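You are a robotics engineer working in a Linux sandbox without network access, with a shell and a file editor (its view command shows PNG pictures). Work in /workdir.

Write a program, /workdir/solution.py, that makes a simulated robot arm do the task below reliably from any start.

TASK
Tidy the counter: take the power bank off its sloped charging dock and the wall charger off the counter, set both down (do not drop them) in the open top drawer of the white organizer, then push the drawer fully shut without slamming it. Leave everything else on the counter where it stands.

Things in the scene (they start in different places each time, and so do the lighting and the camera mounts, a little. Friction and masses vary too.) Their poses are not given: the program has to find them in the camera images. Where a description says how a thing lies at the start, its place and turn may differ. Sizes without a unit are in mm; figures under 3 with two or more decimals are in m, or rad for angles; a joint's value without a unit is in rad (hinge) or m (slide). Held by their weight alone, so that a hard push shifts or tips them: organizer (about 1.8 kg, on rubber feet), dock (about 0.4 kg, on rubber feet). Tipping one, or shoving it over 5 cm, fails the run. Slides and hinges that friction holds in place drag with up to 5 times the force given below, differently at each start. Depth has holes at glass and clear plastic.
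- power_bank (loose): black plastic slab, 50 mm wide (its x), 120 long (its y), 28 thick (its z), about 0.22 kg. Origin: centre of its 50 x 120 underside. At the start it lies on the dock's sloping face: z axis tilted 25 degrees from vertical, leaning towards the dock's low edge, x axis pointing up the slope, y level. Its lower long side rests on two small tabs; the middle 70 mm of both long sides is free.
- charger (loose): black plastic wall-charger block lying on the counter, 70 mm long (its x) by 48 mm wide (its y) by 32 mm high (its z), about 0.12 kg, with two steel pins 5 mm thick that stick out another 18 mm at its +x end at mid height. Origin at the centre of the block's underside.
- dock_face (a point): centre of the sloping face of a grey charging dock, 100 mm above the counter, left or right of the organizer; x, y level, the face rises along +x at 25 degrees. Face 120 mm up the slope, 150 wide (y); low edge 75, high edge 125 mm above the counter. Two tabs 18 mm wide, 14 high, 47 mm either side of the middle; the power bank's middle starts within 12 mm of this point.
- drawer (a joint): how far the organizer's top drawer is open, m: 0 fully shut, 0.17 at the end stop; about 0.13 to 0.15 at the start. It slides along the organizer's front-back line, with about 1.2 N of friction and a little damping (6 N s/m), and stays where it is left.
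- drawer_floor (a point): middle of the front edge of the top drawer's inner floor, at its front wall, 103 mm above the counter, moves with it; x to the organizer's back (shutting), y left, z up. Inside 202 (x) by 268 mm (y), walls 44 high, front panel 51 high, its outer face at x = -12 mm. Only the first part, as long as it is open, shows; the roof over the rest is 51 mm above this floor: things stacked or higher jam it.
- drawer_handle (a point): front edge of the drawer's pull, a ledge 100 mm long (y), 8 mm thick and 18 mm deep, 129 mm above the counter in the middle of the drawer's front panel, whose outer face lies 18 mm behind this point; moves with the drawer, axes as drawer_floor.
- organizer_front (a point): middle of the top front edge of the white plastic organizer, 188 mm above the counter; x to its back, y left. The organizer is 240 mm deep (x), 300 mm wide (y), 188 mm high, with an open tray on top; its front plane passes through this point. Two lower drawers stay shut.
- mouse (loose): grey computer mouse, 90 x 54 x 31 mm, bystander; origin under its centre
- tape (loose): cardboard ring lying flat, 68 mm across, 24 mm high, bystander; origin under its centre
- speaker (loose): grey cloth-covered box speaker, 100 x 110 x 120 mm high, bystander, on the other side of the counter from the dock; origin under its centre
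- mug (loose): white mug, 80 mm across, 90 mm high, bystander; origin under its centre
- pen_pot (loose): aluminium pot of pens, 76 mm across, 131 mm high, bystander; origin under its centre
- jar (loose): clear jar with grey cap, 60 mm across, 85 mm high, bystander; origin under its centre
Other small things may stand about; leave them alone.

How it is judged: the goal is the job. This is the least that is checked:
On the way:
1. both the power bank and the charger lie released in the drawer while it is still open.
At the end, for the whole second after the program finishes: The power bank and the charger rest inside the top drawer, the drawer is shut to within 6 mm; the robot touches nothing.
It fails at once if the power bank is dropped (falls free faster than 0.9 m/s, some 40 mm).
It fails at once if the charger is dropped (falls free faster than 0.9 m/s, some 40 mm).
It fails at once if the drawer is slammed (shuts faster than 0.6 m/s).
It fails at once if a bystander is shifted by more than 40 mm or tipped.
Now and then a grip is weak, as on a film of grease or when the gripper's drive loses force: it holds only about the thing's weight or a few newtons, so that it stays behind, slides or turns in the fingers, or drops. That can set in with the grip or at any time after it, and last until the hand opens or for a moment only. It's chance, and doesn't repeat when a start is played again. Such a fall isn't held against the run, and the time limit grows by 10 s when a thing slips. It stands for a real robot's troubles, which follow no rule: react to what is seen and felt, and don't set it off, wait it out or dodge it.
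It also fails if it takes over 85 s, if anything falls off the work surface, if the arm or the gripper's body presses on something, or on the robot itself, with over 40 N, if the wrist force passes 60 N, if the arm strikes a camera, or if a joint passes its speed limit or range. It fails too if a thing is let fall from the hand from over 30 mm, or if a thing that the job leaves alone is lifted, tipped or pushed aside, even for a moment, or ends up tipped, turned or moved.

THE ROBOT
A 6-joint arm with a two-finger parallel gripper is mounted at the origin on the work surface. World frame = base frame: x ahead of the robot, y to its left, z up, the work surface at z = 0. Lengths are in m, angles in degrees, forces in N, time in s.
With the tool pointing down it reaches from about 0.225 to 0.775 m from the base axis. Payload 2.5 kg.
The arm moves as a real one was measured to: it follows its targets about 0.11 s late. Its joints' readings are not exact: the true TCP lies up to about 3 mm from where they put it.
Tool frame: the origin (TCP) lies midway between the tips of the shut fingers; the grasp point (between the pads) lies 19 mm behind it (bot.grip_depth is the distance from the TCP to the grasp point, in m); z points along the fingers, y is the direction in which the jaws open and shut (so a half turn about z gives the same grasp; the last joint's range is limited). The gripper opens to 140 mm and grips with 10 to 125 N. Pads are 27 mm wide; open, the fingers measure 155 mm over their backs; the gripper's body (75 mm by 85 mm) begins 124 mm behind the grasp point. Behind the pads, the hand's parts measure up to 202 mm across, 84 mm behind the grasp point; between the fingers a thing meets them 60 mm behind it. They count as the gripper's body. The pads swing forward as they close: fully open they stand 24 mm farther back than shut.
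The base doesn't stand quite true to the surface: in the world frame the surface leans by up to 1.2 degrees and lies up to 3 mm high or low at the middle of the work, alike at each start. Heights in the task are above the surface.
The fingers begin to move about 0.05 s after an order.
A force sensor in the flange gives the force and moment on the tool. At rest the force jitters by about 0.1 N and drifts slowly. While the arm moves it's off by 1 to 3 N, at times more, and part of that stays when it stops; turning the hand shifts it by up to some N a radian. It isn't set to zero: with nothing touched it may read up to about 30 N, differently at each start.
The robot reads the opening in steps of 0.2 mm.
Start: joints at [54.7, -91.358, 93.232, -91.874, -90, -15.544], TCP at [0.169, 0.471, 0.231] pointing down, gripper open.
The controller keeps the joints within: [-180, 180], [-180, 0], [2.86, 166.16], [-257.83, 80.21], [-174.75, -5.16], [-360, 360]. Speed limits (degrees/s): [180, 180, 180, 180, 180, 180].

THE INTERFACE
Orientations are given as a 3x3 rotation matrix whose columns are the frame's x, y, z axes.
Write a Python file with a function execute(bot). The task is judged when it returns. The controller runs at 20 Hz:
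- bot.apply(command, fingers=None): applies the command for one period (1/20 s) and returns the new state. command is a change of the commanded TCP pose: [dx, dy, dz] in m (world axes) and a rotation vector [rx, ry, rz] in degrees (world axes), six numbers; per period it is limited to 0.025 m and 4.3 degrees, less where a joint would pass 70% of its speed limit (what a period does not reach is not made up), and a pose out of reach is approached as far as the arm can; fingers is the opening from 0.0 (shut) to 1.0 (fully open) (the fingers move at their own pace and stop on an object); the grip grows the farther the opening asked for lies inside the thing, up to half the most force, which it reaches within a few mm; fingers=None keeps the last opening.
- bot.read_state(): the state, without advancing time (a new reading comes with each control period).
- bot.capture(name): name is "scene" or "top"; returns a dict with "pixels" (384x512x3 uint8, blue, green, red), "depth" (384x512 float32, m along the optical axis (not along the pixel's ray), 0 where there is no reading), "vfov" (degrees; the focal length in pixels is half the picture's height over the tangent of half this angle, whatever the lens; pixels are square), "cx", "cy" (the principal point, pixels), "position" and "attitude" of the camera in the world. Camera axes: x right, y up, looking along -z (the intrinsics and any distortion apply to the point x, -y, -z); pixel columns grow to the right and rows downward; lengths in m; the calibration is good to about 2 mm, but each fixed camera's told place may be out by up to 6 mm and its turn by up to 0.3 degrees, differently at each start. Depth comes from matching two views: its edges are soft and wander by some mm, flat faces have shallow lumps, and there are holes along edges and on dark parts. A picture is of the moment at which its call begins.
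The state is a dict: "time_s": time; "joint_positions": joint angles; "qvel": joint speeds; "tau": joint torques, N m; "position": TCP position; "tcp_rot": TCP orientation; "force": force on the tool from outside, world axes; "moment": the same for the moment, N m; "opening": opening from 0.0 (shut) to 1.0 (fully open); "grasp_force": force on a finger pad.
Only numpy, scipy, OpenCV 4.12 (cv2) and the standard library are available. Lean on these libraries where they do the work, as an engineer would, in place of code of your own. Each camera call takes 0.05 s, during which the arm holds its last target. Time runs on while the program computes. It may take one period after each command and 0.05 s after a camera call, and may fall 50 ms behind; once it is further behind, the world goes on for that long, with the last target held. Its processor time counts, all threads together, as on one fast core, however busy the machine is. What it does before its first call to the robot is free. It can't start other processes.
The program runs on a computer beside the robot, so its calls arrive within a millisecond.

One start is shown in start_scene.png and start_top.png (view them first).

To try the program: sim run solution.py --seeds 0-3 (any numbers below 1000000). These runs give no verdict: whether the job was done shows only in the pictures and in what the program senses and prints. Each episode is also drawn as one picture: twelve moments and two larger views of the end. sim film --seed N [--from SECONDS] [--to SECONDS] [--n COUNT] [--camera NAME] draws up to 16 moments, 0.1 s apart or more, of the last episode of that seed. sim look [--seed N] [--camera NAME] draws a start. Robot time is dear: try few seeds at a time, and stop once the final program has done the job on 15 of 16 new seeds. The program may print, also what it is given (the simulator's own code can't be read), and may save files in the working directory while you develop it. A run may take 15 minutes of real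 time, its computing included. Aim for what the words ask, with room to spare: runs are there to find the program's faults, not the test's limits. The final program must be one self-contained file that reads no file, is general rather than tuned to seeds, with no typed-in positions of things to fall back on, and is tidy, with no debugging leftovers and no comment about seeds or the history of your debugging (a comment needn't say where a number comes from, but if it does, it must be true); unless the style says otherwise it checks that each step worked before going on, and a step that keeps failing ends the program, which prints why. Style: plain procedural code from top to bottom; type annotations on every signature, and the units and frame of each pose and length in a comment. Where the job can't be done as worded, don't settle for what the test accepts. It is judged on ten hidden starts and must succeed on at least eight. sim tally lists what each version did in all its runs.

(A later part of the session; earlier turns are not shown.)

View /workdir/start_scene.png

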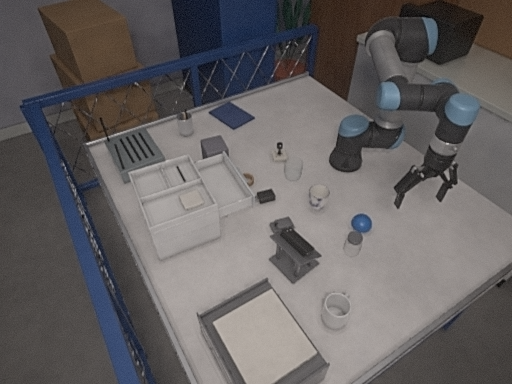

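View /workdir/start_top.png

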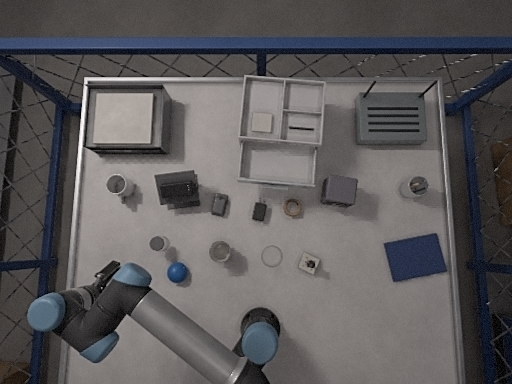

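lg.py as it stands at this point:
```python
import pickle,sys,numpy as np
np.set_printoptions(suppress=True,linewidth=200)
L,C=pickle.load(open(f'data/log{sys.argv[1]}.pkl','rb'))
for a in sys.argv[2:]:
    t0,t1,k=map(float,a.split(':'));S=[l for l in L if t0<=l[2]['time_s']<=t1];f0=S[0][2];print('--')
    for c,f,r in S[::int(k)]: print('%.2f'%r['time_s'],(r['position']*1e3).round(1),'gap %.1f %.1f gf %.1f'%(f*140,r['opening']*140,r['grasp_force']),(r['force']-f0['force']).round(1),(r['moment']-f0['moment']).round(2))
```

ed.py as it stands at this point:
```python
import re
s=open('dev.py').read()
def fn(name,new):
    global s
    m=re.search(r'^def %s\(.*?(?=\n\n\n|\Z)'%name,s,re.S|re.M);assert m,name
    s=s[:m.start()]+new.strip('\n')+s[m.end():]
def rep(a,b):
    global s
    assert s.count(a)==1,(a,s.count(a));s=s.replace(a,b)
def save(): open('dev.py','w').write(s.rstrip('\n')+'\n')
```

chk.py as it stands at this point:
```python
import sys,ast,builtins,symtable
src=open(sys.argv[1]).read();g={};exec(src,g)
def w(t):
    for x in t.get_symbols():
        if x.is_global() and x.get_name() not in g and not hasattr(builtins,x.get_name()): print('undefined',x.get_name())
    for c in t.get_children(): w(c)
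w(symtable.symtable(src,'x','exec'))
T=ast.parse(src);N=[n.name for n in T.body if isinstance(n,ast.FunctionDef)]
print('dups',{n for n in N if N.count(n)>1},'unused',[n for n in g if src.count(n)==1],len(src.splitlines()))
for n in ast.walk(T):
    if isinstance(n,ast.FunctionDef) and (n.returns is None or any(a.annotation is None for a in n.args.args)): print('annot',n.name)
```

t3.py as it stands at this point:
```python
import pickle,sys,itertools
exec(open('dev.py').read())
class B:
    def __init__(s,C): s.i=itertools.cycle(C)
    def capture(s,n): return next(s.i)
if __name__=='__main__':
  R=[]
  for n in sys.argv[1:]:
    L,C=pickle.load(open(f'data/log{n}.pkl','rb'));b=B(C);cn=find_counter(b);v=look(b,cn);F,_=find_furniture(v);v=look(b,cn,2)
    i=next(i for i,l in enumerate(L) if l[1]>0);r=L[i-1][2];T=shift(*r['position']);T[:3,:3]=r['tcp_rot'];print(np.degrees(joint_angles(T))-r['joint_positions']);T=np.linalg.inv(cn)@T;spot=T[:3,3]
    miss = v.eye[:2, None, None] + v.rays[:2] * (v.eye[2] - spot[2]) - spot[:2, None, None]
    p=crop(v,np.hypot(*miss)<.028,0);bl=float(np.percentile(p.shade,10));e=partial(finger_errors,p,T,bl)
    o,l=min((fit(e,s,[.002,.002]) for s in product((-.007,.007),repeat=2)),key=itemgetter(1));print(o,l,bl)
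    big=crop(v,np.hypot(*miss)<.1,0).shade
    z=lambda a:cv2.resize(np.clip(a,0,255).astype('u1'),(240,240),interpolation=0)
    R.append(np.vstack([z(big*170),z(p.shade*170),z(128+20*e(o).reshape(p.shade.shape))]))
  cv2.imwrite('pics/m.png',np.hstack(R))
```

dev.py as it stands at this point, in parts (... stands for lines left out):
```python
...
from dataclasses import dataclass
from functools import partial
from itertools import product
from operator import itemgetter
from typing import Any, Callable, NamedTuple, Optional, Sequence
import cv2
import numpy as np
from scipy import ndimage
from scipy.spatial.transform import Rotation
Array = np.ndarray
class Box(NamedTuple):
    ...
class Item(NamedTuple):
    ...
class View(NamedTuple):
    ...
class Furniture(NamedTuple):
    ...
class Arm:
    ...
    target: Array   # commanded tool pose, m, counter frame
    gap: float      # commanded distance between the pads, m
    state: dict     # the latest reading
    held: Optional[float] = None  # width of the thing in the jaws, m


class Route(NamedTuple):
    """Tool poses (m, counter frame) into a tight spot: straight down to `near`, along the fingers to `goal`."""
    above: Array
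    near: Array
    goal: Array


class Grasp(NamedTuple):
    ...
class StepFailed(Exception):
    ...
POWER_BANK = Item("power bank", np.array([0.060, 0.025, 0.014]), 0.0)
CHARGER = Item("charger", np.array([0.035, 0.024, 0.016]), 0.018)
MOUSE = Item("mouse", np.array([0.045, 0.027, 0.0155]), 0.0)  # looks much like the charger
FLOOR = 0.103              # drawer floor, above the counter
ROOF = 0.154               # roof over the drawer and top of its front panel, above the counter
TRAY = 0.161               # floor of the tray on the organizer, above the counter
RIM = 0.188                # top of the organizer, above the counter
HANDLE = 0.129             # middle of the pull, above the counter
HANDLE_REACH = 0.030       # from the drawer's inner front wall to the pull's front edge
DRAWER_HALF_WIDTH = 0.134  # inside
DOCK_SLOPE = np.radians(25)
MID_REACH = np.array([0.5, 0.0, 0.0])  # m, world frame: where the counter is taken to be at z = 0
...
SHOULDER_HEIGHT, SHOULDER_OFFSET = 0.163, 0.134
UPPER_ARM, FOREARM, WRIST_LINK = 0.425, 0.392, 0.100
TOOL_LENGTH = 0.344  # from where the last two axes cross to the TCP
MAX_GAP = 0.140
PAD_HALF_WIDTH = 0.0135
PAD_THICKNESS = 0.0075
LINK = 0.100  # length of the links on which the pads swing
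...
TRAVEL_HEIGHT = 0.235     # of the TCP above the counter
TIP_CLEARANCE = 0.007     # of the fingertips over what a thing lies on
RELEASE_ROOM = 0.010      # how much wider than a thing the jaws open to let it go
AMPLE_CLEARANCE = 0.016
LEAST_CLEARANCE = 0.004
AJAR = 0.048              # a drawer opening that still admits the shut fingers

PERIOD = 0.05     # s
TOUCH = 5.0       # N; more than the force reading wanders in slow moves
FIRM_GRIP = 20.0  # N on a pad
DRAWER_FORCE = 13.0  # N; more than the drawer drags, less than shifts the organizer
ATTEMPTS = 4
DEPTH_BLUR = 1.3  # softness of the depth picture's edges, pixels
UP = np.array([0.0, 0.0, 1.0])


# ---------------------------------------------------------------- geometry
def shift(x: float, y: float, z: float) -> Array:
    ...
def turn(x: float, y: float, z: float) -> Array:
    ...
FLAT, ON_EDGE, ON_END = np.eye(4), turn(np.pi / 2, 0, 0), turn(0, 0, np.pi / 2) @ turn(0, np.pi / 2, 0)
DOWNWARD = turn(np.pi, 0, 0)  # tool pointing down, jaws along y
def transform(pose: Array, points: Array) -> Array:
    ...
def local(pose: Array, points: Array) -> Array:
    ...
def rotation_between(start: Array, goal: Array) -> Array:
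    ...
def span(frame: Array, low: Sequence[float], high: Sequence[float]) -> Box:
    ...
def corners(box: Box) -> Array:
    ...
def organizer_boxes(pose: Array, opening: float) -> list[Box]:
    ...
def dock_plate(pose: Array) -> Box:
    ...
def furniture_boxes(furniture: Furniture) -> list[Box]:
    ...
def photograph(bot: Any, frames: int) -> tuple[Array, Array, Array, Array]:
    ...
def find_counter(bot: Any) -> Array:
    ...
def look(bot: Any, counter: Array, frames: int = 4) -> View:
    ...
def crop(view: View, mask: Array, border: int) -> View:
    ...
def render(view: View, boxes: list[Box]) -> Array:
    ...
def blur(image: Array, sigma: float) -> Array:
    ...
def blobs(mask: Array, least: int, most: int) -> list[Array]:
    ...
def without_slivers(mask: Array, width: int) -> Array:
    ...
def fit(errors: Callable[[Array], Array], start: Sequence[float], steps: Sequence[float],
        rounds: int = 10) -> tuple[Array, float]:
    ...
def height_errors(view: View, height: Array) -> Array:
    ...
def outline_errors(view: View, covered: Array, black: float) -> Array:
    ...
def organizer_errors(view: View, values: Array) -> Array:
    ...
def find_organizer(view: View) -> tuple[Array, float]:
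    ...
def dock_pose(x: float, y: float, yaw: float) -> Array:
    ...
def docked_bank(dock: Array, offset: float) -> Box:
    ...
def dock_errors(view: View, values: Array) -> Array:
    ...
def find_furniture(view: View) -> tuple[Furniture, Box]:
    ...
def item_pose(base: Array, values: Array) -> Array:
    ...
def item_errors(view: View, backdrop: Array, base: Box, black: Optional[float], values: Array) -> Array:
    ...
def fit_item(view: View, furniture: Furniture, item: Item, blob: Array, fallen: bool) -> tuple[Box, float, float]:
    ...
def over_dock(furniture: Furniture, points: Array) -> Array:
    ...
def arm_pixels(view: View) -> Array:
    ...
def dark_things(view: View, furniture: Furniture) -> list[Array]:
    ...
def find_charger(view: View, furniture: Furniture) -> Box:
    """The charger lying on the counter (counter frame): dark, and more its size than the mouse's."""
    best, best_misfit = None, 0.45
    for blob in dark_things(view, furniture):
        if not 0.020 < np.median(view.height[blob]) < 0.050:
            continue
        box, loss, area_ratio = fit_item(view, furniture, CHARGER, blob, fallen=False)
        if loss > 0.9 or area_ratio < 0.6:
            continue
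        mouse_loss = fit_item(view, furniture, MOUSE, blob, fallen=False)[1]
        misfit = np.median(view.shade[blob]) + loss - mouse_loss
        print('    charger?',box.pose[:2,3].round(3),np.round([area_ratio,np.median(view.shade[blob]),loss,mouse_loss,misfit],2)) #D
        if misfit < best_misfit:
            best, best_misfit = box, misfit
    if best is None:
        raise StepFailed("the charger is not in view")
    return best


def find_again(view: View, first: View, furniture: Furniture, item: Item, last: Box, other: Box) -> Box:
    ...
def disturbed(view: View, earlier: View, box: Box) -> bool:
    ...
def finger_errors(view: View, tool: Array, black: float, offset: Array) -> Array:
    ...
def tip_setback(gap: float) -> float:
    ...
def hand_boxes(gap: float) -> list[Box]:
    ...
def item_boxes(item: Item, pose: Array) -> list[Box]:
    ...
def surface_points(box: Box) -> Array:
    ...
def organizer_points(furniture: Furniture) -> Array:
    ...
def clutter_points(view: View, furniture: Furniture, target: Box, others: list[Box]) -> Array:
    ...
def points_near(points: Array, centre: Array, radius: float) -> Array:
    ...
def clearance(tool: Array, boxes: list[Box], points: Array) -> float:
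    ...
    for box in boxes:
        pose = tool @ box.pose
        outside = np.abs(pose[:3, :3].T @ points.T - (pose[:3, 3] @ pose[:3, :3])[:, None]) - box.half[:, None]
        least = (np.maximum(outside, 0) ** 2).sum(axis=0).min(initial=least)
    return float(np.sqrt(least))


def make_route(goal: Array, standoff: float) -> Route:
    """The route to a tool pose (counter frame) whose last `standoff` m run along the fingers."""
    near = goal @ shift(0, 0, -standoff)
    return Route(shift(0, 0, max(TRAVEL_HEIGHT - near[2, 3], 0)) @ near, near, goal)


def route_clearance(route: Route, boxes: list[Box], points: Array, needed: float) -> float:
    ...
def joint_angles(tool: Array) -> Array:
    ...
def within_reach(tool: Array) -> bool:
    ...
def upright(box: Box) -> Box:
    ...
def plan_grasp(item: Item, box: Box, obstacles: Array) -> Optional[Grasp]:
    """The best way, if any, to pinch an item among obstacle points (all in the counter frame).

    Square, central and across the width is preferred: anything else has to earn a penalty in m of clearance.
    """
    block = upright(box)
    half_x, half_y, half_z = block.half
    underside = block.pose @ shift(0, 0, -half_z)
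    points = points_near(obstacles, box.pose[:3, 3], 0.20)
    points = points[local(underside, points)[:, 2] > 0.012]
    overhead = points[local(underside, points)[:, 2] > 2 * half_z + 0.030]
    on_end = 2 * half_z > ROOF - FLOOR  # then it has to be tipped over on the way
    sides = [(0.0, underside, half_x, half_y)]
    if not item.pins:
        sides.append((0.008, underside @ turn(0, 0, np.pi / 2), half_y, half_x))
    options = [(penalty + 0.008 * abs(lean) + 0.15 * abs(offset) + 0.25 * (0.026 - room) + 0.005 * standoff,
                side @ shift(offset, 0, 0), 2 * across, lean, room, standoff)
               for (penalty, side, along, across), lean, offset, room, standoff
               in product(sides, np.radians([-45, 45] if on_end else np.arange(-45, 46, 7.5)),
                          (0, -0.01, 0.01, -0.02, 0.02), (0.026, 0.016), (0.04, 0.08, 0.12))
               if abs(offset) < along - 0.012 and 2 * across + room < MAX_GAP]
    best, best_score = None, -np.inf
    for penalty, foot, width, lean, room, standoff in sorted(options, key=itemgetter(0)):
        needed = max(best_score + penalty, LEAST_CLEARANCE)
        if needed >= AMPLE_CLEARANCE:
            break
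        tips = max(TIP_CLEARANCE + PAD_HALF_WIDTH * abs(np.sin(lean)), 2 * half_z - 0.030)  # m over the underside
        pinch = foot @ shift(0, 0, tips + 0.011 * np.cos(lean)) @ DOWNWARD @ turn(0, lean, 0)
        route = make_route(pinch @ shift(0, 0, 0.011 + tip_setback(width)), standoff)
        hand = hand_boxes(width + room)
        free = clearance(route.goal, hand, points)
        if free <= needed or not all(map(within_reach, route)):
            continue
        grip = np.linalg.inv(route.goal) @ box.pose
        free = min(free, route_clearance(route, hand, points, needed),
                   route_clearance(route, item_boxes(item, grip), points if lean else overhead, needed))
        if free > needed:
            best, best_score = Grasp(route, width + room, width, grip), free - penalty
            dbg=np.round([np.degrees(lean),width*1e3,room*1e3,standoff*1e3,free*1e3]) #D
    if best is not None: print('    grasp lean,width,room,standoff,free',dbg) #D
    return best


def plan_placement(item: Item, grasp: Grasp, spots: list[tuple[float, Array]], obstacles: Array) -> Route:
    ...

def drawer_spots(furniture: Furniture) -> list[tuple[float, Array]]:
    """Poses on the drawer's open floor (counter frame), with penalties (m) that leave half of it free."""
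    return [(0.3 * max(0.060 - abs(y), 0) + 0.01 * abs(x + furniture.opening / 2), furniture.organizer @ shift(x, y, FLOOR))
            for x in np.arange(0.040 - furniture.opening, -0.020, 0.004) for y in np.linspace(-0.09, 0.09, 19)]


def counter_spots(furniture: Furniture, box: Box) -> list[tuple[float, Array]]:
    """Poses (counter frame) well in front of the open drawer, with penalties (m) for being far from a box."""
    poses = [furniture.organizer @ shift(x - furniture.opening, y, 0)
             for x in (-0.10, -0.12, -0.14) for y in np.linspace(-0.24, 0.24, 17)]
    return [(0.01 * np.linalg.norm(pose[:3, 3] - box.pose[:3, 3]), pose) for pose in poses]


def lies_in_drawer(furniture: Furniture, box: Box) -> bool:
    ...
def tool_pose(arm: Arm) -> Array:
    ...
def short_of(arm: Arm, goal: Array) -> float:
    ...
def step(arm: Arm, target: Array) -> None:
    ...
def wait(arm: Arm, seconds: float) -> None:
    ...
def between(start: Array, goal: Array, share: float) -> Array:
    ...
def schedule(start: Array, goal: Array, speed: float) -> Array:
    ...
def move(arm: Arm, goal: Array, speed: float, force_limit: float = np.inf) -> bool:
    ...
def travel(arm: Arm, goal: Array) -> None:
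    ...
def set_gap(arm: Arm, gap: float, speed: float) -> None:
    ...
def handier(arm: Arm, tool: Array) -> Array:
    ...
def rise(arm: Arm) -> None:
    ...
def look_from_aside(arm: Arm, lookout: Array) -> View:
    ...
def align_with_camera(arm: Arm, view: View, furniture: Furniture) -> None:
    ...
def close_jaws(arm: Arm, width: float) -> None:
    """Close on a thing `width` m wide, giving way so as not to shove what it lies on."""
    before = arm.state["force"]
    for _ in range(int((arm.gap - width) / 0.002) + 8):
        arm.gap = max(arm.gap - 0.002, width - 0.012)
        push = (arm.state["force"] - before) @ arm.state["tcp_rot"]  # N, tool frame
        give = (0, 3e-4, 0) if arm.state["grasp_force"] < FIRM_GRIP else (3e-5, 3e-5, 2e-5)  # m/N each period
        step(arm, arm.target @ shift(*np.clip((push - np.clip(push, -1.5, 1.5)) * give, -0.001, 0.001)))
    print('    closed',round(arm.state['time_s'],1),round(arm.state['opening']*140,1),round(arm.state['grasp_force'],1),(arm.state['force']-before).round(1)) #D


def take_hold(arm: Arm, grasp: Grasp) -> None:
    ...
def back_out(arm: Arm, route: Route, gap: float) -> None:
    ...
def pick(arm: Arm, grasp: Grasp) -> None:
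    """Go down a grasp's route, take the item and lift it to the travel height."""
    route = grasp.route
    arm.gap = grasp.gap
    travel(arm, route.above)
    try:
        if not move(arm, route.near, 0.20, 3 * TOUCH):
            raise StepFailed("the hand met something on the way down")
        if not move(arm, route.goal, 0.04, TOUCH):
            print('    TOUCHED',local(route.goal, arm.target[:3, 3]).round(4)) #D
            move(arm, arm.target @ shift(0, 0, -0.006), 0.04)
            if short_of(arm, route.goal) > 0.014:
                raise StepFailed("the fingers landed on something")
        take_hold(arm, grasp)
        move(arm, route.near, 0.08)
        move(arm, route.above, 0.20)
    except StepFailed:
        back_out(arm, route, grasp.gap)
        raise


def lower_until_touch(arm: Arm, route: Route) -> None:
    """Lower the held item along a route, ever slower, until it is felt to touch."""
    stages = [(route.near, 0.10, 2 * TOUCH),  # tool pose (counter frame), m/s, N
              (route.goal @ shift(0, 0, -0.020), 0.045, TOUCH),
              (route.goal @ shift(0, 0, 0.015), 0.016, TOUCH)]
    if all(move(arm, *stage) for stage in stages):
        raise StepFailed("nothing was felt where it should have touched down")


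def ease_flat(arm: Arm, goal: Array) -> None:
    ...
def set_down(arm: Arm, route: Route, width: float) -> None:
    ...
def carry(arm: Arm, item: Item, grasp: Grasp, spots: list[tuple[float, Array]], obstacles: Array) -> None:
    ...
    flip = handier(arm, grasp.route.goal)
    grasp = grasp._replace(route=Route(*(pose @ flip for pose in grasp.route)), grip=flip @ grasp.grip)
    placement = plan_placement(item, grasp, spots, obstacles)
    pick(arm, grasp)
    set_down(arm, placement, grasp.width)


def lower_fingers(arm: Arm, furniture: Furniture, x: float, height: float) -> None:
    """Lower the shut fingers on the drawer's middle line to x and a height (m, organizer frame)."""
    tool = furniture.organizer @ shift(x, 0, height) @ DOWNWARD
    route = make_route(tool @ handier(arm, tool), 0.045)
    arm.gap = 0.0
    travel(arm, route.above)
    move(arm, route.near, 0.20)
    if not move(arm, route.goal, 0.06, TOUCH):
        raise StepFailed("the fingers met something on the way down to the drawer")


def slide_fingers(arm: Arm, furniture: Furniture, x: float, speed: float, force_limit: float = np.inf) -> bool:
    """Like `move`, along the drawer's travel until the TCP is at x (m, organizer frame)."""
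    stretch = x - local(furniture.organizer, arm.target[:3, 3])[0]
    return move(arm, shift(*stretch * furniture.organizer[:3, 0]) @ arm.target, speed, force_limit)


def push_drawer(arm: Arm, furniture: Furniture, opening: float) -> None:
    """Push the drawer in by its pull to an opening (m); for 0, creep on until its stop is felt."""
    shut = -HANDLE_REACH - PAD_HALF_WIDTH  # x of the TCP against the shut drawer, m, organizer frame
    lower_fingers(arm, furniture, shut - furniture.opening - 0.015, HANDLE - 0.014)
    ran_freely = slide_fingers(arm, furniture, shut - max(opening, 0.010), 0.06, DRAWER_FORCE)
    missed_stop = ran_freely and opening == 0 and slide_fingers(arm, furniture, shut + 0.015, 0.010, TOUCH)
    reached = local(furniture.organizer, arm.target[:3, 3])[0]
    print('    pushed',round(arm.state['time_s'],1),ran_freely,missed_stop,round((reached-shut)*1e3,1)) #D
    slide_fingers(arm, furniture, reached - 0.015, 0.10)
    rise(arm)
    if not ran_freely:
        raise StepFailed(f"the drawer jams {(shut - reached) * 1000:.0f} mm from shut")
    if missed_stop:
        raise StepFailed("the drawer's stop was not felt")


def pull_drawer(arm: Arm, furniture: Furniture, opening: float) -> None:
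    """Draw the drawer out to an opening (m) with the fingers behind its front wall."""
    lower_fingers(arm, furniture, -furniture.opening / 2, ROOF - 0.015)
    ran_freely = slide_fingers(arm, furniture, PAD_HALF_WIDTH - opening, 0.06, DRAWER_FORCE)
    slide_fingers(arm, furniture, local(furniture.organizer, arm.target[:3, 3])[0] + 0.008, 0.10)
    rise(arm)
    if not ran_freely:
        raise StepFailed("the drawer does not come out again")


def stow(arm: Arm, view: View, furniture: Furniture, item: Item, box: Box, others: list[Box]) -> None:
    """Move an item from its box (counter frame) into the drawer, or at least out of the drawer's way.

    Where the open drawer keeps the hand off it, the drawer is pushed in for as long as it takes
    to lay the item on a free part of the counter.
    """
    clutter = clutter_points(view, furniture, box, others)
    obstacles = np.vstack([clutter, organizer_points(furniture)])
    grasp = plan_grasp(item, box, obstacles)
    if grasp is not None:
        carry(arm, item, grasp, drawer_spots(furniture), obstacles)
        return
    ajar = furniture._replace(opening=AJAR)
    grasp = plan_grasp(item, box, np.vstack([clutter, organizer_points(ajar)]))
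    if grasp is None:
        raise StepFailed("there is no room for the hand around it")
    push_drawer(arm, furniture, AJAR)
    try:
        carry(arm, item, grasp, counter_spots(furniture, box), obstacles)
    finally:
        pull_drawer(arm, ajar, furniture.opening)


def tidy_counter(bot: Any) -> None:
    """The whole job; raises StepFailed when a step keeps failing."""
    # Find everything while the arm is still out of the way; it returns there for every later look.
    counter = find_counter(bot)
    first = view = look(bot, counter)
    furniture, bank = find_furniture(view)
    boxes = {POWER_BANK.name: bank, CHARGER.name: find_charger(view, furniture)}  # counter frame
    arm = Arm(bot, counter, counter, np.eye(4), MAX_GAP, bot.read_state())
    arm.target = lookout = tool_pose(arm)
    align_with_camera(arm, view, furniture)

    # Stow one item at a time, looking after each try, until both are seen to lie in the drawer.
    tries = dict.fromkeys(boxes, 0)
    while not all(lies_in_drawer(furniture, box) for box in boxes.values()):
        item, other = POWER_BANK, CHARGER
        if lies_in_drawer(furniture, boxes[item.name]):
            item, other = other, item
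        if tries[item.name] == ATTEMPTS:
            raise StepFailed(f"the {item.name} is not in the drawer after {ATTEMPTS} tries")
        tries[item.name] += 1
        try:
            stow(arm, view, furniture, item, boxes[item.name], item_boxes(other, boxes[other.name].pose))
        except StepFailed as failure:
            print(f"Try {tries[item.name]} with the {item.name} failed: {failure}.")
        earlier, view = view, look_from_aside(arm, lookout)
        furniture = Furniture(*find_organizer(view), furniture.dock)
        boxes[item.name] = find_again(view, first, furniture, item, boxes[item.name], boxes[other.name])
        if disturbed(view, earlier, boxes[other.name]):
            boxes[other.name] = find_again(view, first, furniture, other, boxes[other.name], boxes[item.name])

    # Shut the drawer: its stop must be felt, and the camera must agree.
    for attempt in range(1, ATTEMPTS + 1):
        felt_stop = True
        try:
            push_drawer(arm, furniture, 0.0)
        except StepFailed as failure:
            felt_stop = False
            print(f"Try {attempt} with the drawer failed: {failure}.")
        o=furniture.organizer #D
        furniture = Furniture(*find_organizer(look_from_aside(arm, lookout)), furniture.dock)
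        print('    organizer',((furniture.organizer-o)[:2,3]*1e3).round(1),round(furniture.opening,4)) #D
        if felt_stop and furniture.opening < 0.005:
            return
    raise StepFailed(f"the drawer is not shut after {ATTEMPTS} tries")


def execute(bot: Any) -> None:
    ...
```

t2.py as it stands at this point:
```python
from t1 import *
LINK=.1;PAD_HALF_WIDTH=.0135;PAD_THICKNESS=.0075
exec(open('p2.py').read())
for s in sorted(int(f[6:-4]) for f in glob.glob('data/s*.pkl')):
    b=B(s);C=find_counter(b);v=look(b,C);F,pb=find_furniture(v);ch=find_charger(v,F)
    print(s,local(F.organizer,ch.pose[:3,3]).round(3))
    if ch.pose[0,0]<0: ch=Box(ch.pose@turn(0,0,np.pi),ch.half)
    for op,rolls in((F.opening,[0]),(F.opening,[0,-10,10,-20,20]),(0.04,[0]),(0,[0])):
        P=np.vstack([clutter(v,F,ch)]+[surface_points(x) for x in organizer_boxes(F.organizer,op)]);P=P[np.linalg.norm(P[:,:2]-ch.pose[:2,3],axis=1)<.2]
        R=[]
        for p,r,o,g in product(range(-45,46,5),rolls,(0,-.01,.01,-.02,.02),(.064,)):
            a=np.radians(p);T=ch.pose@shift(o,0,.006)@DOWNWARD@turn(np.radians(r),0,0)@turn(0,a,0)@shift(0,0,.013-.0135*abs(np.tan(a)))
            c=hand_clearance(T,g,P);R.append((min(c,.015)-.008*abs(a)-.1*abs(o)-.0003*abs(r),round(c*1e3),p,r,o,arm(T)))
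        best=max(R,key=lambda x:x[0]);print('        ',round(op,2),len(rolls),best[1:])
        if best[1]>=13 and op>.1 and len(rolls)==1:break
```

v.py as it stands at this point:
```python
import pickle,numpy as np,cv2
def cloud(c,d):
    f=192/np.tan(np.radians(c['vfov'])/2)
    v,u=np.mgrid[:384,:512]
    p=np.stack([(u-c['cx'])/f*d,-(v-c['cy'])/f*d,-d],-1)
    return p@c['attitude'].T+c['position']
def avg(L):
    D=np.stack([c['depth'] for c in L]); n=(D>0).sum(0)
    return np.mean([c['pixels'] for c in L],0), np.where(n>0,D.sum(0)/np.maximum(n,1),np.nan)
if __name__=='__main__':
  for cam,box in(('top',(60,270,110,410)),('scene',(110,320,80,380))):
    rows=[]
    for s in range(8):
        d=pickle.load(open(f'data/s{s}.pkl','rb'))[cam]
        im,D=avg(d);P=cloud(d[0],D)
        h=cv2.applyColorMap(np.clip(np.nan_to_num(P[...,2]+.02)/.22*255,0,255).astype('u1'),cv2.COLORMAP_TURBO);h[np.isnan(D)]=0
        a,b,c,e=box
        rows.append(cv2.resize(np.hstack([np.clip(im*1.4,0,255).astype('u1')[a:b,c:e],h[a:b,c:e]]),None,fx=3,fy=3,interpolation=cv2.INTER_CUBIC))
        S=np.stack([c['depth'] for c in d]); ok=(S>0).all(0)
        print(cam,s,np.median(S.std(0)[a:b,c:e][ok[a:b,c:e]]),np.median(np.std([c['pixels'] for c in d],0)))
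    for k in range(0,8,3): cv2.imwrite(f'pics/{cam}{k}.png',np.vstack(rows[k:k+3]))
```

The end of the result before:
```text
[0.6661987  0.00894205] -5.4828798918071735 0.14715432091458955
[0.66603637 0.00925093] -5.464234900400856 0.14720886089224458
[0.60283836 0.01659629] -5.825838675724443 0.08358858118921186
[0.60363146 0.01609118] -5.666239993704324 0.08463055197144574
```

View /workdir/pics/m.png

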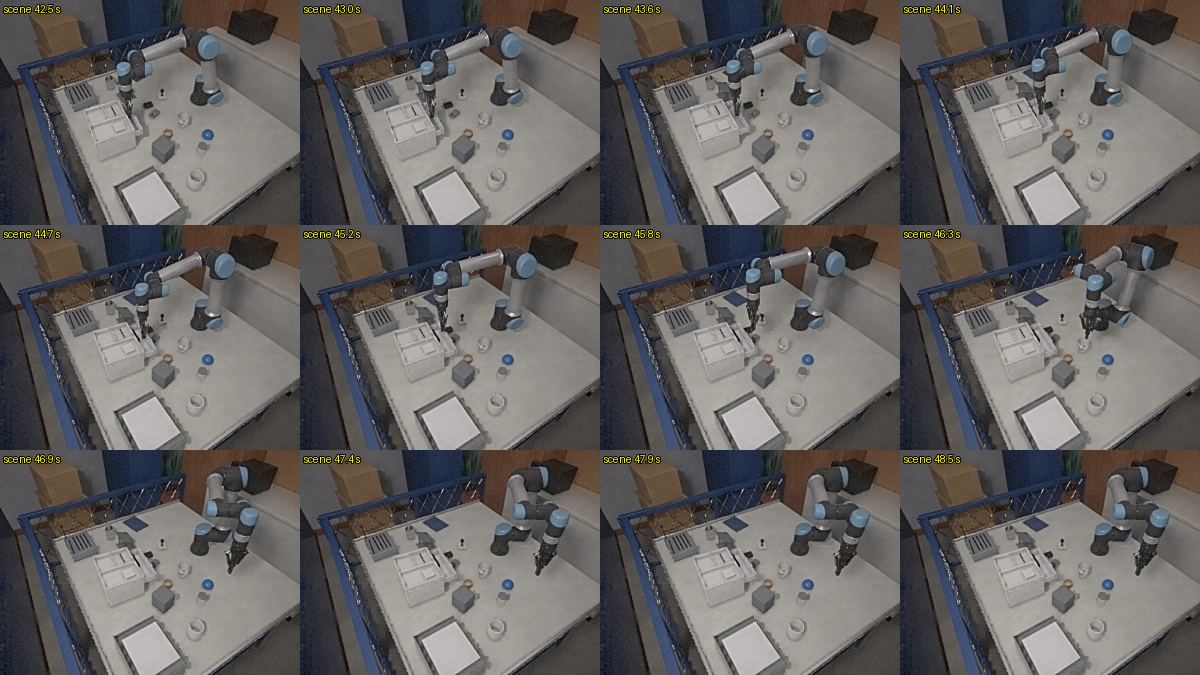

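```bash
cd /workdir; python3 lg.py 47 21.7:24.2:3; python3 lg.py 21 43.3:46:6 70:74:8; python3 lg.py 24 38.4:42.6:8;  python3 lg.py 9 37.8:42:8; python3 lg.py 14 49.8:54:8; python3 lg.py 29 41:45:8; f=$(sim film --seed 47 --from 20 --to 32 --n 2 --camera top | grep -o '/workdir.*png'); cp $f pics/m.png
```

View /workdir/pics/m.png

```text
--
21.73 [454.   24.8 116.7] gap 0.0 0.0 gf 0.0 [0. 0. 0.] [0. 0. 0.]
21.88 [454.6  24.8 114.4] gap 0.0 0.0 gf 0.0 [-0.9 -0.   0.1] [ 0.02  0.1  -0.01]
22.03 [461.2  24.1 114.4] gap 0.0 0.0 gf 0.0 [-0.  -0.5  0.1] [ 0.01  0.02 -0.  ]
22.18 [469.8  23.3 114.5] gap 0.0 0.0 gf 0.0 [0.6 0.6 0.8] [-0.   -0.01 -0.01]
22.33 [478.1  22.5 114.6] gap 0.0 0.0 gf 3.0 [-5.8  0.1  4.3] [ 0.14  1.89 -0.01]
22.48 [486.8  21.7 114.7] gap 0.0 0.0 gf 3.0 [-6.   1.1  4.7] [ 0.19  1.9  -0.  ]
22.63 [495.6  20.8 114.8] gap 0.0 0.0 gf 3.0 [-5.3  0.4  4.1] [0.2  1.88 0.01]
22.78 [504.3  20.  114.9] gap 0.0 0.0 gf 3.0 [-6.4  1.6  4.5] [0.26 1.89 0.01]
22.93 [513.   19.2 115. ] gap 0.0 0.0 gf 3.0 [-5.4  1.8  3.8] [0.31 1.88 0.02]
23.08 [521.8  18.4 115.1] gap 0.0 0.0 gf 3.0 [-6.   1.3  3.7] [0.33 1.89 0.01]
23.23 [530.5  17.6 115.2] gap 0.0 0.0 gf 3.0 [-5.   1.2  3.9] [0.36 1.86 0.02]
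23.38 [539.2  16.7 115.3] gap 0.0 0.0 gf 3.0 [-6.2  1.6  3.7] [0.42 1.89 0.01]
23.53 [548.   15.9 115.4] gap 0.0 0.0 gf 3.0 [-5.3  1.2  3.2] [0.43 1.87 0.01]
23.68 [556.7  15.1 115.5] gap 0.0 0.0 gf 3.0 [-5.7  1.1  3.3] [0.44 1.89 0.  ]
23.83 [564.9  14.3 115.6] gap 0.0 -0.0 gf 2.8 [-4.9  2.1  4. ] [0.52 1.67 0.03]
23.98 [566.7  14.1 115.7] gap 0.0 0.0 gf 0.0 [1.7 0.1 0.1] [-0.   -0.16  0.  ]
24.13 [558.5  14.8 115.6] gap 0.0 0.0 gf 0.0 [ 0.8 -0.3  1.5] [-0.01  0.04 -0.  ]
--
43.31 [577.2 -87.7 178.1] gap 0.0 0.0 gf 0.0 [0. 0. 0.] [0. 0. 0.]
43.61 [577.4 -87.8 160.1] gap 0.0 0.0 gf 0.0 [ 1.4  1.4 -0.5] [-0.04  0.01 -0.07]
43.91 [577.5 -87.8 142.7] gap 0.0 0.0 gf 0.0 [ 0.4  0.8 -0.8] [-0.03  0.   -0.04]
44.21 [570.4 -87.1 140.2] gap 0.0 0.0 gf 0.0 [0.8 0.4 0.1] [ 0.    0.01 -0.03]
44.51 [553.4 -85.4 140.1] gap 0.0 0.0 gf 1.8 [ 4.2 -0.2 -2.7] [-0.28 -1.23 -0.01]
44.81 [535.9 -83.6 139.9] gap 0.0 0.0 gf 1.8 [ 4.2 -0.1 -2.2] [-0.47 -1.19 -0.02]
45.11 [518.3 -81.9 139.6] gap 0.0 0.0 gf 1.8 [ 3.8 -1.3 -2.5] [-0.64 -1.19  0.  ]
45.41 [500.8 -80.1 139.4] gap 0.0 0.0 gf 1.8 [ 4.3 -1.  -2.7] [-0.84 -1.19 -0.01]
45.71 [483.3 -78.4 139.2] gap 0.0 0.0 gf 1.8 [ 4.1 -2.6 -2.5] [-0.98 -1.04  0.  ]
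--
70.03 [408.  -70.9 114.4] gap 0.0 0.0 gf 0.0 [0. 0. 0.] [0. 0. 0.]
70.43 [426.8 -72.9 114.3] gap 0.0 0.0 gf 1.9 [-3.3  0.5  2.8] [0.23 1.09 0.02]
70.83 [450.6 -75.3 114.5] gap 0.0 0.0 gf 1.8 [-3.1  1.   2.4] [0.43 1.06 0.04]
71.23 [474.4 -77.6 114.8] gap 0.0 0.0 gf 1.8 [-3.5  2.1  2. ] [0.63 1.05 0.05]
71.63 [498.2 -79.9 115.1] gap 0.0 0.0 gf 1.8 [-2.7  2.5  1.2] [0.81 1.04 0.04]
72.03 [522.  -82.3 115.4] gap 0.0 0.0 gf 1.8 [-3.5  3.1  0.5] [1.03 0.99 0.08]
72.43 [545.2 -84.6 115.7] gap 0.0 0.0 gf 1.6 [-2.1  3.6  1. ] [1.18 0.77 0.08]
72.83 [550.1 -85.1 115.8] gap 0.0 0.0 gf 1.7 [-3.4  3.2  1.5] [1.09 0.92 0.08]
73.23 [554.1 -85.5 115.9] gap 0.0 0.0 gf 1.7 [-2.8  3.7  1.1] [1.1  0.91 0.07]
73.63 [558.1 -85.9 115.9] gap 0.0 0.0 gf 1.7 [-2.5  3.9  1. ] [1.15 0.92 0.05]
--
38.43 [ 412.8 -103.3  119.8] gap 0.0 0.0 gf 0.0 [0. 0. 0.] [0. 0. 0.]
38.83 [ 423.  -103.4  115.1] gap 0.0 0.0 gf 0.0 [-0.2  0.1  0. ] [ 0. -0. -0.]
39.23 [ 446.6 -103.4  115.2] gap 0.0 0.0 gf 2.3 [-4.6  1.5  3.2] [0.36 1.43 0.03]
39.63 [ 470.5 -103.3  115.5] gap 0.0 0.0 gf 2.3 [-4.7  2.5  3.7] [0.6  1.41 0.02]
40.03 [ 494.5 -103.3  115.7] gap 0.0 0.0 gf 2.3 [-5.3  1.6  3.5] [0.73 1.42 0.05]
40.43 [ 518.4 -103.2  115.9] gap 0.0 0.0 gf 2.3 [-5.8  3.   3.7] [0.86 1.44 0.04]
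40.83 [ 542.3 -103.2  116.1] gap 0.0 0.0 gf 2.3 [-4.9  3.   3.4] [0.96 1.44 0.05]
41.23 [ 554.1 -103.3  116.2] gap 0.0 0.0 gf 2.1 [-4.6  2.6  3.2] [0.76 1.33 0.03]
41.63 [ 558.  -103.3  116.2] gap 0.0 0.0 gf 2.1 [-4.   2.3  3.2] [0.78 1.32 0.04]
42.03 [ 561.9 -103.3  116.2] gap 0.0 0.0 gf 2.1 [-4.4  2.3  3.7] [0.83 1.33 0.04]
42.43 [ 565.3 -103.3  116.2] gap 0.0 0.0 gf 5.2 [-10.6   2.9   7.6] [0.84 3.24 0.04]
--
37.81 [442.9  26.4 115.1] gap 0.0 0.0 gf 0.0 [0. 0. 0.] [0. 0. 0.]
38.21 [458.8  27.3 114.3] gap 0.0 0.0 gf 1.2 [-3.6 -0.   2.6] [0.01 0.75 0.02]
38.61 [482.7  28.9 114.6] gap 0.0 0.0 gf 1.5 [-4.1  0.7  2.9] [0.22 0.92 0.03]
39.01 [506.5  30.5 114.8] gap 0.0 0.0 gf 1.5 [-3.8  1.4  2.7] [0.41 0.93 0.03]
39.41 [530.3  32.1 115. ] gap 0.0 0.0 gf 1.5 [-4.4  2.4  3.2] [0.62 0.94 0.05]
39.81 [554.2  33.7 115.3] gap 0.0 0.0 gf 1.5 [-4.7  1.6  2.1] [0.77 0.96 0.07]
40.21 [578.   35.3 115.5] gap 0.0 0.0 gf 1.5 [-4.5  2.8  2.7] [0.86 0.97 0.07]
40.61 [587.2  35.8 115.6] gap 0.0 0.0 gf 1.3 [-3.1  1.3  2.8] [0.55 0.86 0.04]
41.01 [591.2  36.  115.6] gap 0.0 0.0 gf 1.3 [-3.7  1.3  2. ] [0.58 0.85 0.06]
41.41 [595.2  36.3 115.7] gap 0.0 0.0 gf 1.3 [-3.9  1.5  1.8] [0.6  0.84 0.05]
41.81 [597.5  36.5 115.7] gap 0.0 0.0 gf 4.2 [-9.1  1.1  5.8] [0.3  2.61 0.02]
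--
49.84 [ 458.3 -139.1  126.8] gap 0.0 0.0 gf 0.0 [0. 0. 0.] [0. 0. 0.]
50.24 [ 463.  -138.9  116.1] gap 0.0 0.0 gf 0.0 [ 0.4  0.2 -0.1] [-0.    0.02 -0.  ]
50.64 [ 486.1 -136.9  116.2] gap 0.0 0.0 gf 1.0 [-2.6  1.2  1.5] [0.15 0.68 0.02]
51.04 [ 509.8 -134.8  116.5] gap 0.0 0.0 gf 1.1 [-2.5  2.   1. ] [0.39 0.69 0.02]
51.44 [ 533.5 -132.8  116.7] gap 0.0 0.0 gf 1.1 [-2.7  1.2  1.2] [0.48 0.7  0.03]
51.84 [ 557.1 -130.8  116.9] gap 0.0 0.0 gf 1.1 [-1.5  1.9  1. ] [0.55 0.72 0.02]
52.24 [ 580.8 -128.8  117.1] gap 0.0 0.0 gf 1.1 [-2.8  2.3  1.5] [0.6  0.72 0.04]
52.64 [ 600.1 -127.3  117.2] gap 0.0 0.0 gf 0.9 [-2.4  1.9  0.5] [0.32 0.56 0.03]
53.04 [ 603.9 -127.   117.3] gap 0.0 0.0 gf 0.9 [-2.3  1.9  0.3] [0.33 0.59 0.03]
53.44 [ 607.9 -126.6  117.3] gap 0.0 0.0 gf 0.9 [-3.1  1.4  0.3] [0.38 0.6  0.04]
53.84 [ 611.  -126.4  117.4] gap 0.0 0.0 gf 4.9 [-10.4   1.8   4.9] [0.34 3.12 0.03]
--
41.00 [475.  -51.9 117.6] gap 0.0 0.0 gf 0.0 [0. 0. 0.] [0. 0. 0.]
41.40 [488.  -52.6 115.4] gap 0.0 0.0 gf 0.0 [ 0.2  0.4 -0.4] [-0.    0.    0.01]
41.80 [511.1 -53.9 115.5] gap 0.0 0.0 gf 2.9 [-6.2  0.9  5.3] [0.16 1.83 0.01]
42.20 [534.7 -55.2 115.8] gap 0.0 0.0 gf 2.9 [-6.   0.7  5.2] [0.15 1.82 0.01]
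42.60 [558.3 -56.4 116. ] gap 0.0 0.0 gf 2.9 [-6.8  0.4  5.5] [0.16 1.81 0.  ]
43.00 [581.9 -57.7 116.3] gap 0.0 0.0 gf 2.9 [-5.9  1.2  7.1] [0.15 1.81 0.01]
43.40 [604.8 -58.9 116.5] gap 0.0 0.0 gf 2.7 [-5.7  0.3  5.8] [ 0.13  1.57 -0.  ]
43.80 [609.5 -59.2 116.4] gap 0.0 0.0 gf 2.8 [-5.5  0.5  5.7] [ 0.07  1.72 -0.  ]
44.20 [613.5 -59.4 116.4] gap 0.0 0.0 gf 2.8 [-6.7  0.2  5.9] [0.07 1.71 0.  ]
44.60 [617.4 -59.6 116.5] gap 0.0 0.0 gf 2.8 [-5.8  0.3  6.1] [0.06 1.72 0.  ]
45.00 [617.4 -59.6 116.5] gap 0.0 -0.0 gf 0.0 [ 0.8 -0.4 -0.2] [-0.01 -0.09  0.  ]
```

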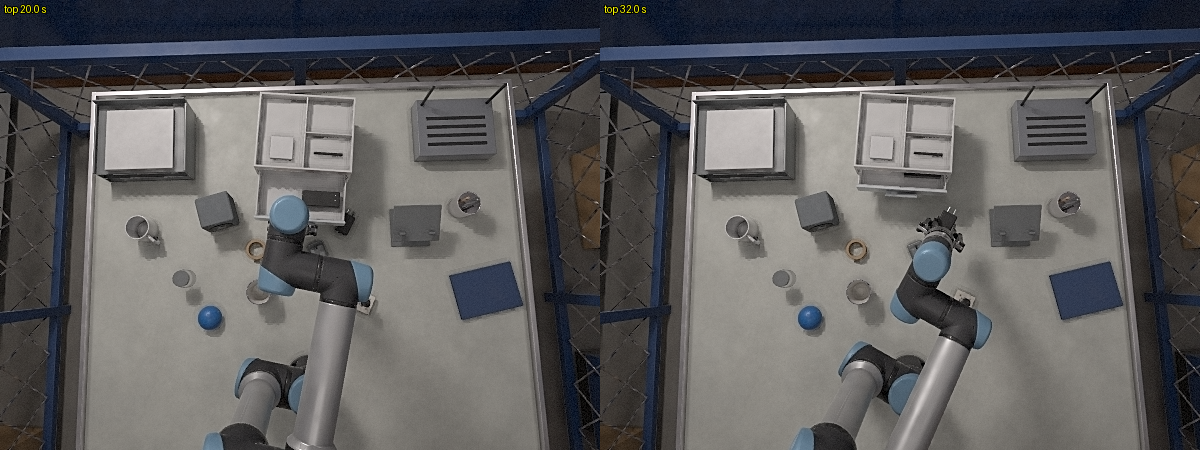

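```bash
cd /workdir; cat > e2.py <<'E'
from ed import *
fn('slide_fingers','''
def slide_fingers(arm: Arm, furniture: Furniture, x: float, speed: float, tare: Array, force_limit: float) -> float:
    """Slide the TCP to x (m, organizer frame) at `speed` m/s, unless the drag passes `force_limit` N first.

    Returns the last drag, N, over the untouched reading `tare` (N, world axes). The pads cling to the
    drawer, so the hand gives way sideways and bears down a little: lifting would loosen the organizer's feet.
    """
    axes = (arm.frame @ furniture.organizer)[:3, :3]
    stretch = x - local(furniture.organizer, arm.target[:3, 3])[0]
    goal = shift(*stretch * furniture.organizer[:3, 0]) @ arm.target
    drags = []
    for advance in np.diff(schedule(arm.target, goal, speed), prepend=0) * stretch:
        along, across, up = (arm.state["force"] - tare) @ axes
        drags.append(-along * np.sign(stretch))
        if drags[-1] > force_limit:
            step(arm, tool_pose(arm))
            return drags[-1]
        bearing = 0.6 * drags[-1] if stretch > 0 else 1.0  # N; more on a pull would tip the organizer
        give = 3e-5 * np.array([across, up - bearing]) * (drags[-1] > 2)  # m
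        step(arm, shift(*furniture.organizer[:3, :3] @ np.r_[advance, give]) @ arm.target)
    return float(np.median(drags[-8:]))


def leave_drawer(arm: Arm, furniture: Furniture, stretch: float) -> None:
    """Back off by `stretch` m along the organizer's x, then rise."""
    move(arm, shift(*stretch * furniture.organizer[:3, 0]) @ arm.target, 0.10)
    rise(arm)
''')
fn('lower_fingers','''
def lower_fingers(arm: Arm, furniture: Furniture, x: float, height: float) -> Array:
    """Lower the shut fingers on the drawer's middle line to x and a height (m, organizer frame).

    Returns the force reading there, with nothing touched (N, world axes).
    """
    tool = furniture.organizer @ shift(x, 0, height) @ DOWNWARD
    route = make_route(tool @ handier(arm, tool), 0.045)
    arm.gap = 0.0
    travel(arm, route.above)
    move(arm, route.near, 0.20)
    if not move(arm, route.goal, 0.06, TOUCH):
        raise StepFailed("the fingers met something on the way down to the drawer")
    readings = []
    for _ in range(3):
        wait(arm, PERIOD)
        readings.append(arm.state["force"])
    return np.mean(readings, axis=0)
''')
fn('push_drawer','''
def push_drawer(arm: Arm, furniture: Furniture, opening: float) -> None:
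    """Push the drawer in by its pull to an opening (m); for 0, creep the last stretch against its stop."""
    shut = -HANDLE_REACH - PAD_HALF_WIDTH  # x of the TCP against the shut drawer, m, organizer frame
    tare = lower_fingers(arm, furniture, shut - furniture.opening - 0.018, HANDLE - 0.014)
    drag = slide_fingers(arm, furniture, shut - max(opening, 0.007), 0.06, tare, DRAWER_FORCE)
    if drag <= DRAWER_FORCE and opening == 0:
        # With no run-up to show the drawer's drag, only the full force tells the stop from friction.
        last=slide_fingers(arm, furniture, shut + 0.008, 0.010, tare, drag + 3 if furniture.opening > 0.030 else DRAWER_FORCE)
        print('    pushed',round(arm.state['time_s'],1),round(drag,1),round(last,1),((local(furniture.organizer, arm.target[:3, 3])-[shut,0,HANDLE-.014])*1e3).round(1)) #D
    leave_drawer(arm, furniture, -0.015)
    if drag > DRAWER_FORCE:
        raise StepFailed("the drawer jams on its way in")
''')
fn('pull_drawer','''
def pull_drawer(arm: Arm, furniture: Furniture, opening: float) -> None:
    """Draw the drawer out to an opening (m) with the fingers behind its front wall."""
    tare = lower_fingers(arm, furniture, -furniture.opening / 2, ROOF - 0.015)
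    drag = slide_fingers(arm, furniture, PAD_HALF_WIDTH - opening, 0.06, tare, DRAWER_FORCE)
    leave_drawer(arm, furniture, 0.008)
    if drag > DRAWER_FORCE:
        raise StepFailed("the drawer jams on its way out")
''')
rep('DRAWER_FORCE = 13.0  # N; more than the drawer drags, less than shifts the organizer','DRAWER_FORCE = 10.0  # N; more than the drawer drags when it runs freely')
rep('FIRM_GRIP = 20.0','FIRM_GRIP = 40.0')
rep('arm.state["grasp_force"] < FIRM_GRIP else','arm.state["grasp_force"] < 10 else')
fn('make_route','''
def make_route(goal: Array, standoff: float, sidestep: float = 0.0) -> Route:
    """The route to a tool pose (counter frame) from `standoff` m back along the fingers.

    A leaning hand comes in lower from a further `sidestep` m to the side it leans to.
    """
    leaning = -goal[:2, 2] / max(np.linalg.norm(goal[:2, 2]), 1e-3)
    near = shift(*sidestep * leaning, 0) @ goal @ shift(0, 0, -standoff)
    return Route(shift(0, 0, max(TRAVEL_HEIGHT - near[2, 3], 0)) @ near, near, goal)
''')
rep('straight down to `near`, along the fingers to `goal`','straight down to `near`, then in to `goal`')
rep('0.005 * standoff,\n                side @ shift(offset, 0, 0), 2 * across, lean, room, standoff)','0.005 * sum(way),\n                side @ shift(offset, 0, 0), 2 * across, lean, room, way)')
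rep('lean, offset, room, standoff\n','lean, offset, room, way\n')
rep('(0.04, 0.08, 0.12))','ways)')
rep('    options = [(penalty + 0.008','    ways = [(0.04, 0), (0.08, 0), (0.12, 0), (0.04, 0.025), (0.04, 0.05)]  # standoff and sidestep, m\n    options = [(penalty + 0.008')
rep('lean, room, standoff in sorted','lean, room, way in sorted')
rep('tip_setback(width)), standoff)','tip_setback(width)), *way)')
fn('counter_spots','''
def counter_spots(furniture: Furniture, obstacles: Array) -> list[tuple[float, Array]]:
    """Poses before the open drawer, with penalties (m) for obstacle points near them (counter frame)."""
    poses = [furniture.organizer @ shift(x - furniture.opening, y, 0)
             for x in (-0.10, -0.12, -0.14, -0.16) for y in np.linspace(-0.27, 0.27, 19)]
    girth = np.where(obstacles[:, 2] > 0.060, 0.070, 0.045)  # of an upright hand at each point's height, m
    return [(0.2 * max(0.040 - (np.linalg.norm(obstacles[:, :2] - pose[:2, 3], axis=1) - girth).min(), 0), pose)
            for pose in poses]
''')
rep('counter_spots(furniture, box)','counter_spots(furniture, obstacles)')
rep('''        move(arm, route.near, 0.08)
        move(arm, route.above, 0.20)
    except StepFailed:
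        back_out(arm, route, grasp.gap)
        raise
''','''        move(arm, route.near, 0.08)
        if arm.state["grasp_force"] < FIRM_GRIP:
            move(arm, route.goal, 0.025, TOUCH)
            raise StepFailed("the grip went weak, so it was put back")
    except StepFailed:
        back_out(arm, route, grasp.gap)
        raise
    move(arm, route.above, 0.20)
''')
rep('shift(0, 0, -0.020), 0.045','shift(0, 0, -0.020), 0.035')
rep('shift(0, 0, 0.015), 0.016','shift(0, 0, 0.015), 0.014')
rep('best, best_misfit = None, 0.45','best, best_misfit = None, 0.55')
rep('''        furniture = Furniture(*find_organizer(view), furniture.dock)
''','''        o=furniture.organizer #D
        furniture = Furniture(*find_organizer(view), furniture.dock)
        print('    organizer',((furniture.organizer-o)[:2,3]*1e3).round(1),round(furniture.opening,4)) #D
''')
save()
E
python3 e2.py; python3 chk.py dev.py
cat > t4.py <<'E'
from t3 import *
import glob,time
cv2.setNumThreads(1)
for s in [int(a) for a in sys.argv[1:]] or sorted(int(f[6:-4]) for f in glob.glob('data/s*.pkl')):
    print(s);b=B(pickle.load(open(f'data/s{s}.pkl','rb'))['top']);C=find_counter(b);v=look(b,C);F,pb=find_furniture(v);ch=find_charger(v,F);oth=item_boxes(CHARGER,ch.pose)
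    for it,bx in((POWER_BANK,pb),(CHARGER,ch)):
        t=time.process_time();O=np.vstack([clutter_points(v,F,bx,oth),organizer_points(F)]);g=plan_grasp(it,bx,O)
        if g is None: print('NONE',time.process_time()-t);continue
        r=plan_placement(it,g,drawer_spots(F),O);oth=item_boxes(it,r.goal@g.grip);print('  t %.1f'%(time.process_time()-t))
E
OMP_NUM_THREADS=1 OPENBLAS_NUM_THREADS=1 python3 t4.py | sed 's/grasp lean,width,room,standoff,free/G/; s/place free/P/; s/charger? \[[^]]*\]/C/' | awk '/^[0-9]/{printf "\n"} {printf "%s ",$0}' | tr -s ' '
```

```text
undefined standoff
dups set() unused ['execute'] 1108

0 C [0.86 0.55 0.46 0.37 0.64] C [0.93 0.4 0.22 0.54 0.08] 
Traceback (most recent call last):
  File "/workdir/t4.py", line 7, in <module>
    t=time.process_time();O=np.vstack([clutter_points(v,F,bx,oth),organizer_points(F)]);g=plan_grasp(it,bx,O)
                                                                                          ~~~~~~~~~~^^^^^^^^^
  File "<string>", line 659, in plan_grasp
NameError: name 'standoff' is not defined
```

```bash
cd /workdir; sed -i 's/standoff\*1e3/way[0]*1e3,way[1]*1e3/' dev.py; python3 chk.py dev.py
OMP_NUM_THREADS=1 OPENBLAS_NUM_THREADS=1 python3 t4.py | sed 's/grasp lean,width,room,standoff,free/G/; s/place free/P/; s/charger? \[[^]]*\]/C/' | awk '/^[0-9]/{printf "\n"} {printf "%s ",$0}' | tr -s ' '
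```

```text
dups set() unused ['execute'] 1108

0 C [0.86 0.55 0.46 0.37 0.64] C [0.93 0.4 0.22 0.54 0.08] G [ 0. 50. 26. 40. 0. 16.] P 14.0 t 0.3 G [ 0. 48. 26. 40. 0. 16.] P 16.0 t 0.2 
1 C [ 0.9 0.31 0.27 0.75 -0.16] C [0.73 0.57 0.46 0.57 0.46] G [ 0. 50. 26. 40. 0. 16.] P 10.3 t 0.5 G [ 0. 48. 26. 40. 0. 16.] P 11.0 t 0.5 
2 C [0.99 0.21 0.21 0.32 0.11] G [ 0. 50. 26. 40. 0. 16.] P 14.0 t 0.3 G [-30. 48. 26. 40. 50. 15.] P 12.5 t 0.8 
3 C [0.93 0.37 0.25 0.57 0.05] G [ 0. 50. 26. 40. 0. 16.] P 9.0 t 0.4 G [ 0. 48. 26. 40. 0. 16.] P 10.0 t 0.5 
4 C [0.97 0.37 0.21 0.55 0.03] C [0.84 0.41 0.39 0.4 0.39] G [ 0. 50. 26. 40. 0. 16.] P 13.0 t 0.3 G [-7. 48. 26. 40. 0. 16.] P 13.4 t 0.4 
5 C [0.97 0.37 0.26 0.58 0.05] C [0.9 0.57 0.39 0.37 0.6 ] G [ 0. 50. 26. 40. 0. 16.] P 9.0 t 0.4 G [ 0. 48. 26. 40. 0. 16.] P 10.0 t 0.4 
6 C [0.92 0.39 0.23 0.55 0.07] C [0.94 0.57 0.41 0.33 0.65] G [ 0. 50. 26. 40. 0. 16.] P 14.0 t 0.3 G [ 0. 48. 26. 40. 0. 16.] P 16.0 t 0.1 
7 C [ 0.92 0.26 0.17 0.49 -0.06] G [ 0. 50. 26. 40. 0. 16.] P 13.0 t 0.4 G [-22. 48. 26. 40. 25. 16.] P 10.4 t 0.6 
9 C [ 0.85 0.35 0.31 0.69 -0.02] G [ 0. 50. 26. 40. 0. 16.] P 14.0 t 0.3 G [-38. 48. 26. 40. 0. 16.] P 11.6 t 0.9 
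17 C [0.87 0.46 0.3 0.69 0.07] G [ 0. 50. 26. 40. 0. 16.] P 12.7 t 0.3 G [-38. 48. 26. 80. 0. 11.] P 9.9 t 0.9 
18 C [0.94 0.29 0.24 0.49 0.04] C [0.82 0.42 0.46 0.47 0.41] G [ 0. 50. 26. 40. 0. 16.] P 14.0 t 0.3 G [-38. 48. 26. 40. 0. 16.] P 11.6 t 0.7 
20 C [0.91 0.34 0.27 0.61 0. ] G [ 0. 50. 26. 40. 0. 16.] P 13.0 t 0.3 G [-7. 48. 26. 40. 25. 16.] P 13.9 t 0.3 
21 C [0.85 0.5 0.33 0.51 0.32] C [0.88 0.6 0.53 0.46 0.66] G [ 0. 50. 26. 40. 0. 16.] P 14.0 t 0.3 NONE 0.4811974520000035 
23 C [0.98 0.51 0.34 0.38 0.46] C [0.75 0.51 0.84 0.66 0.69] G [ 0. 50. 26. 40. 0. 16.] P 13.8 t 0.3 G [-30. 48. 26. 40. 25. 16.] P 12.0 t 0.5 
24 C [0.94 0.5 0.36 0.47 0.39] G [ 0. 50. 26. 40. 0. 16.] P 13.6 t 0.3 G [-45. 48. 16. 40. 0. 10.] P 9.6 t 1.0 
26 C [0.85 0.52 0.37 0.36 0.54] C [0.96 0.4 0.27 0.48 0.18] G [ 0. 50. 26. 40. 0. 16.] P 14.0 t 0.3 G [ 0. 48. 26. 40. 0. 16.] P 15.0 t 0.2 
29 C [ 0.9 0.36 0.28 0.7 -0.06] C [0.66 0.52 0.78 0.69 0.62] G [ 0. 50. 26. 40. 0. 16.] P 10.3 t 0.4 G [-7. 48. 16. 40. 25. 10.] P 11.1 t 1.0 
31 C [0.91 0.57 0.33 0.32 0.58] C [0.95 0.34 0.24 0.52 0.06] G [ 0. 50. 26. 40. 0. 16.] P 14.0 t 0.3 G [ 0. 48. 26. 40. 0. 15.] P 15.0 t 0.2 
33 C [0.84 0.51 0.34 0.28 0.57] C [ 0.92 0.31 0.17 0.53 -0.05] G [ 0. 50. 26. 40. 0. 16.] P 13.1 t 0.3 G [ 0. 48. 26. 40. 0. 16.] P 14.1 t 0.2 
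35 C [ 0.98 0.36 0.31 0.72 -0.04] G [ 0. 50. 26. 40. 0. 16.] P 11.0 t 0.4 G [-30. 48. 26. 40. 0. 16.] P 11.2 t 0.6 
36 C [0.87 0.47 0.3 0.68 0.09] G [ 0. 50. 26. 40. 0. 16.] P 14.0 t 0.3 G [-15. 48. 26. 40. 0. 16.] P 13.0 t 0.5 
37 C [0.9 0.35 0.2 0.41 0.14] G [ 0. 50. 26. 40. 0. 16.] P 13.0 t 0.3 G [-45. 48. 26. 120. 0. 5.] P 7.3 t 1.0 
41 C [0.97 0.47 0.29 0.53 0.24] G [ 0. 50. 26. 40. 0. 16.] P 14.0 t 0.4 G [-7. 48. 26. 40. 25. 16.] P 16.0 t 0.2 
45 C [0.92 0.38 0.32 0.54 0.16] G [ 0. 50. 26. 40. 0. 16.] P 13.0 t 0.4 G [-7. 48. 26. 40. 0. 16.] P 14.1 t 0.3 
46 C [ 0.97 0.26 0.18 0.55 -0.1 ] C [0.83 0.55 0.46 0.4 0.6 ] G [ 0. 50. 26. 40. 0. 16.] P 14.0 t 0.3 G [ 0. 48. 26. 40. 0. 16.] P 15.0 t 0.2 
47 C [0.98 0.23 0.17 0.32 0.08] G [ 0. 50. 26. 40. 0. 16.] P 14.0 t 0.3 NONE 0.5113149760000013
```

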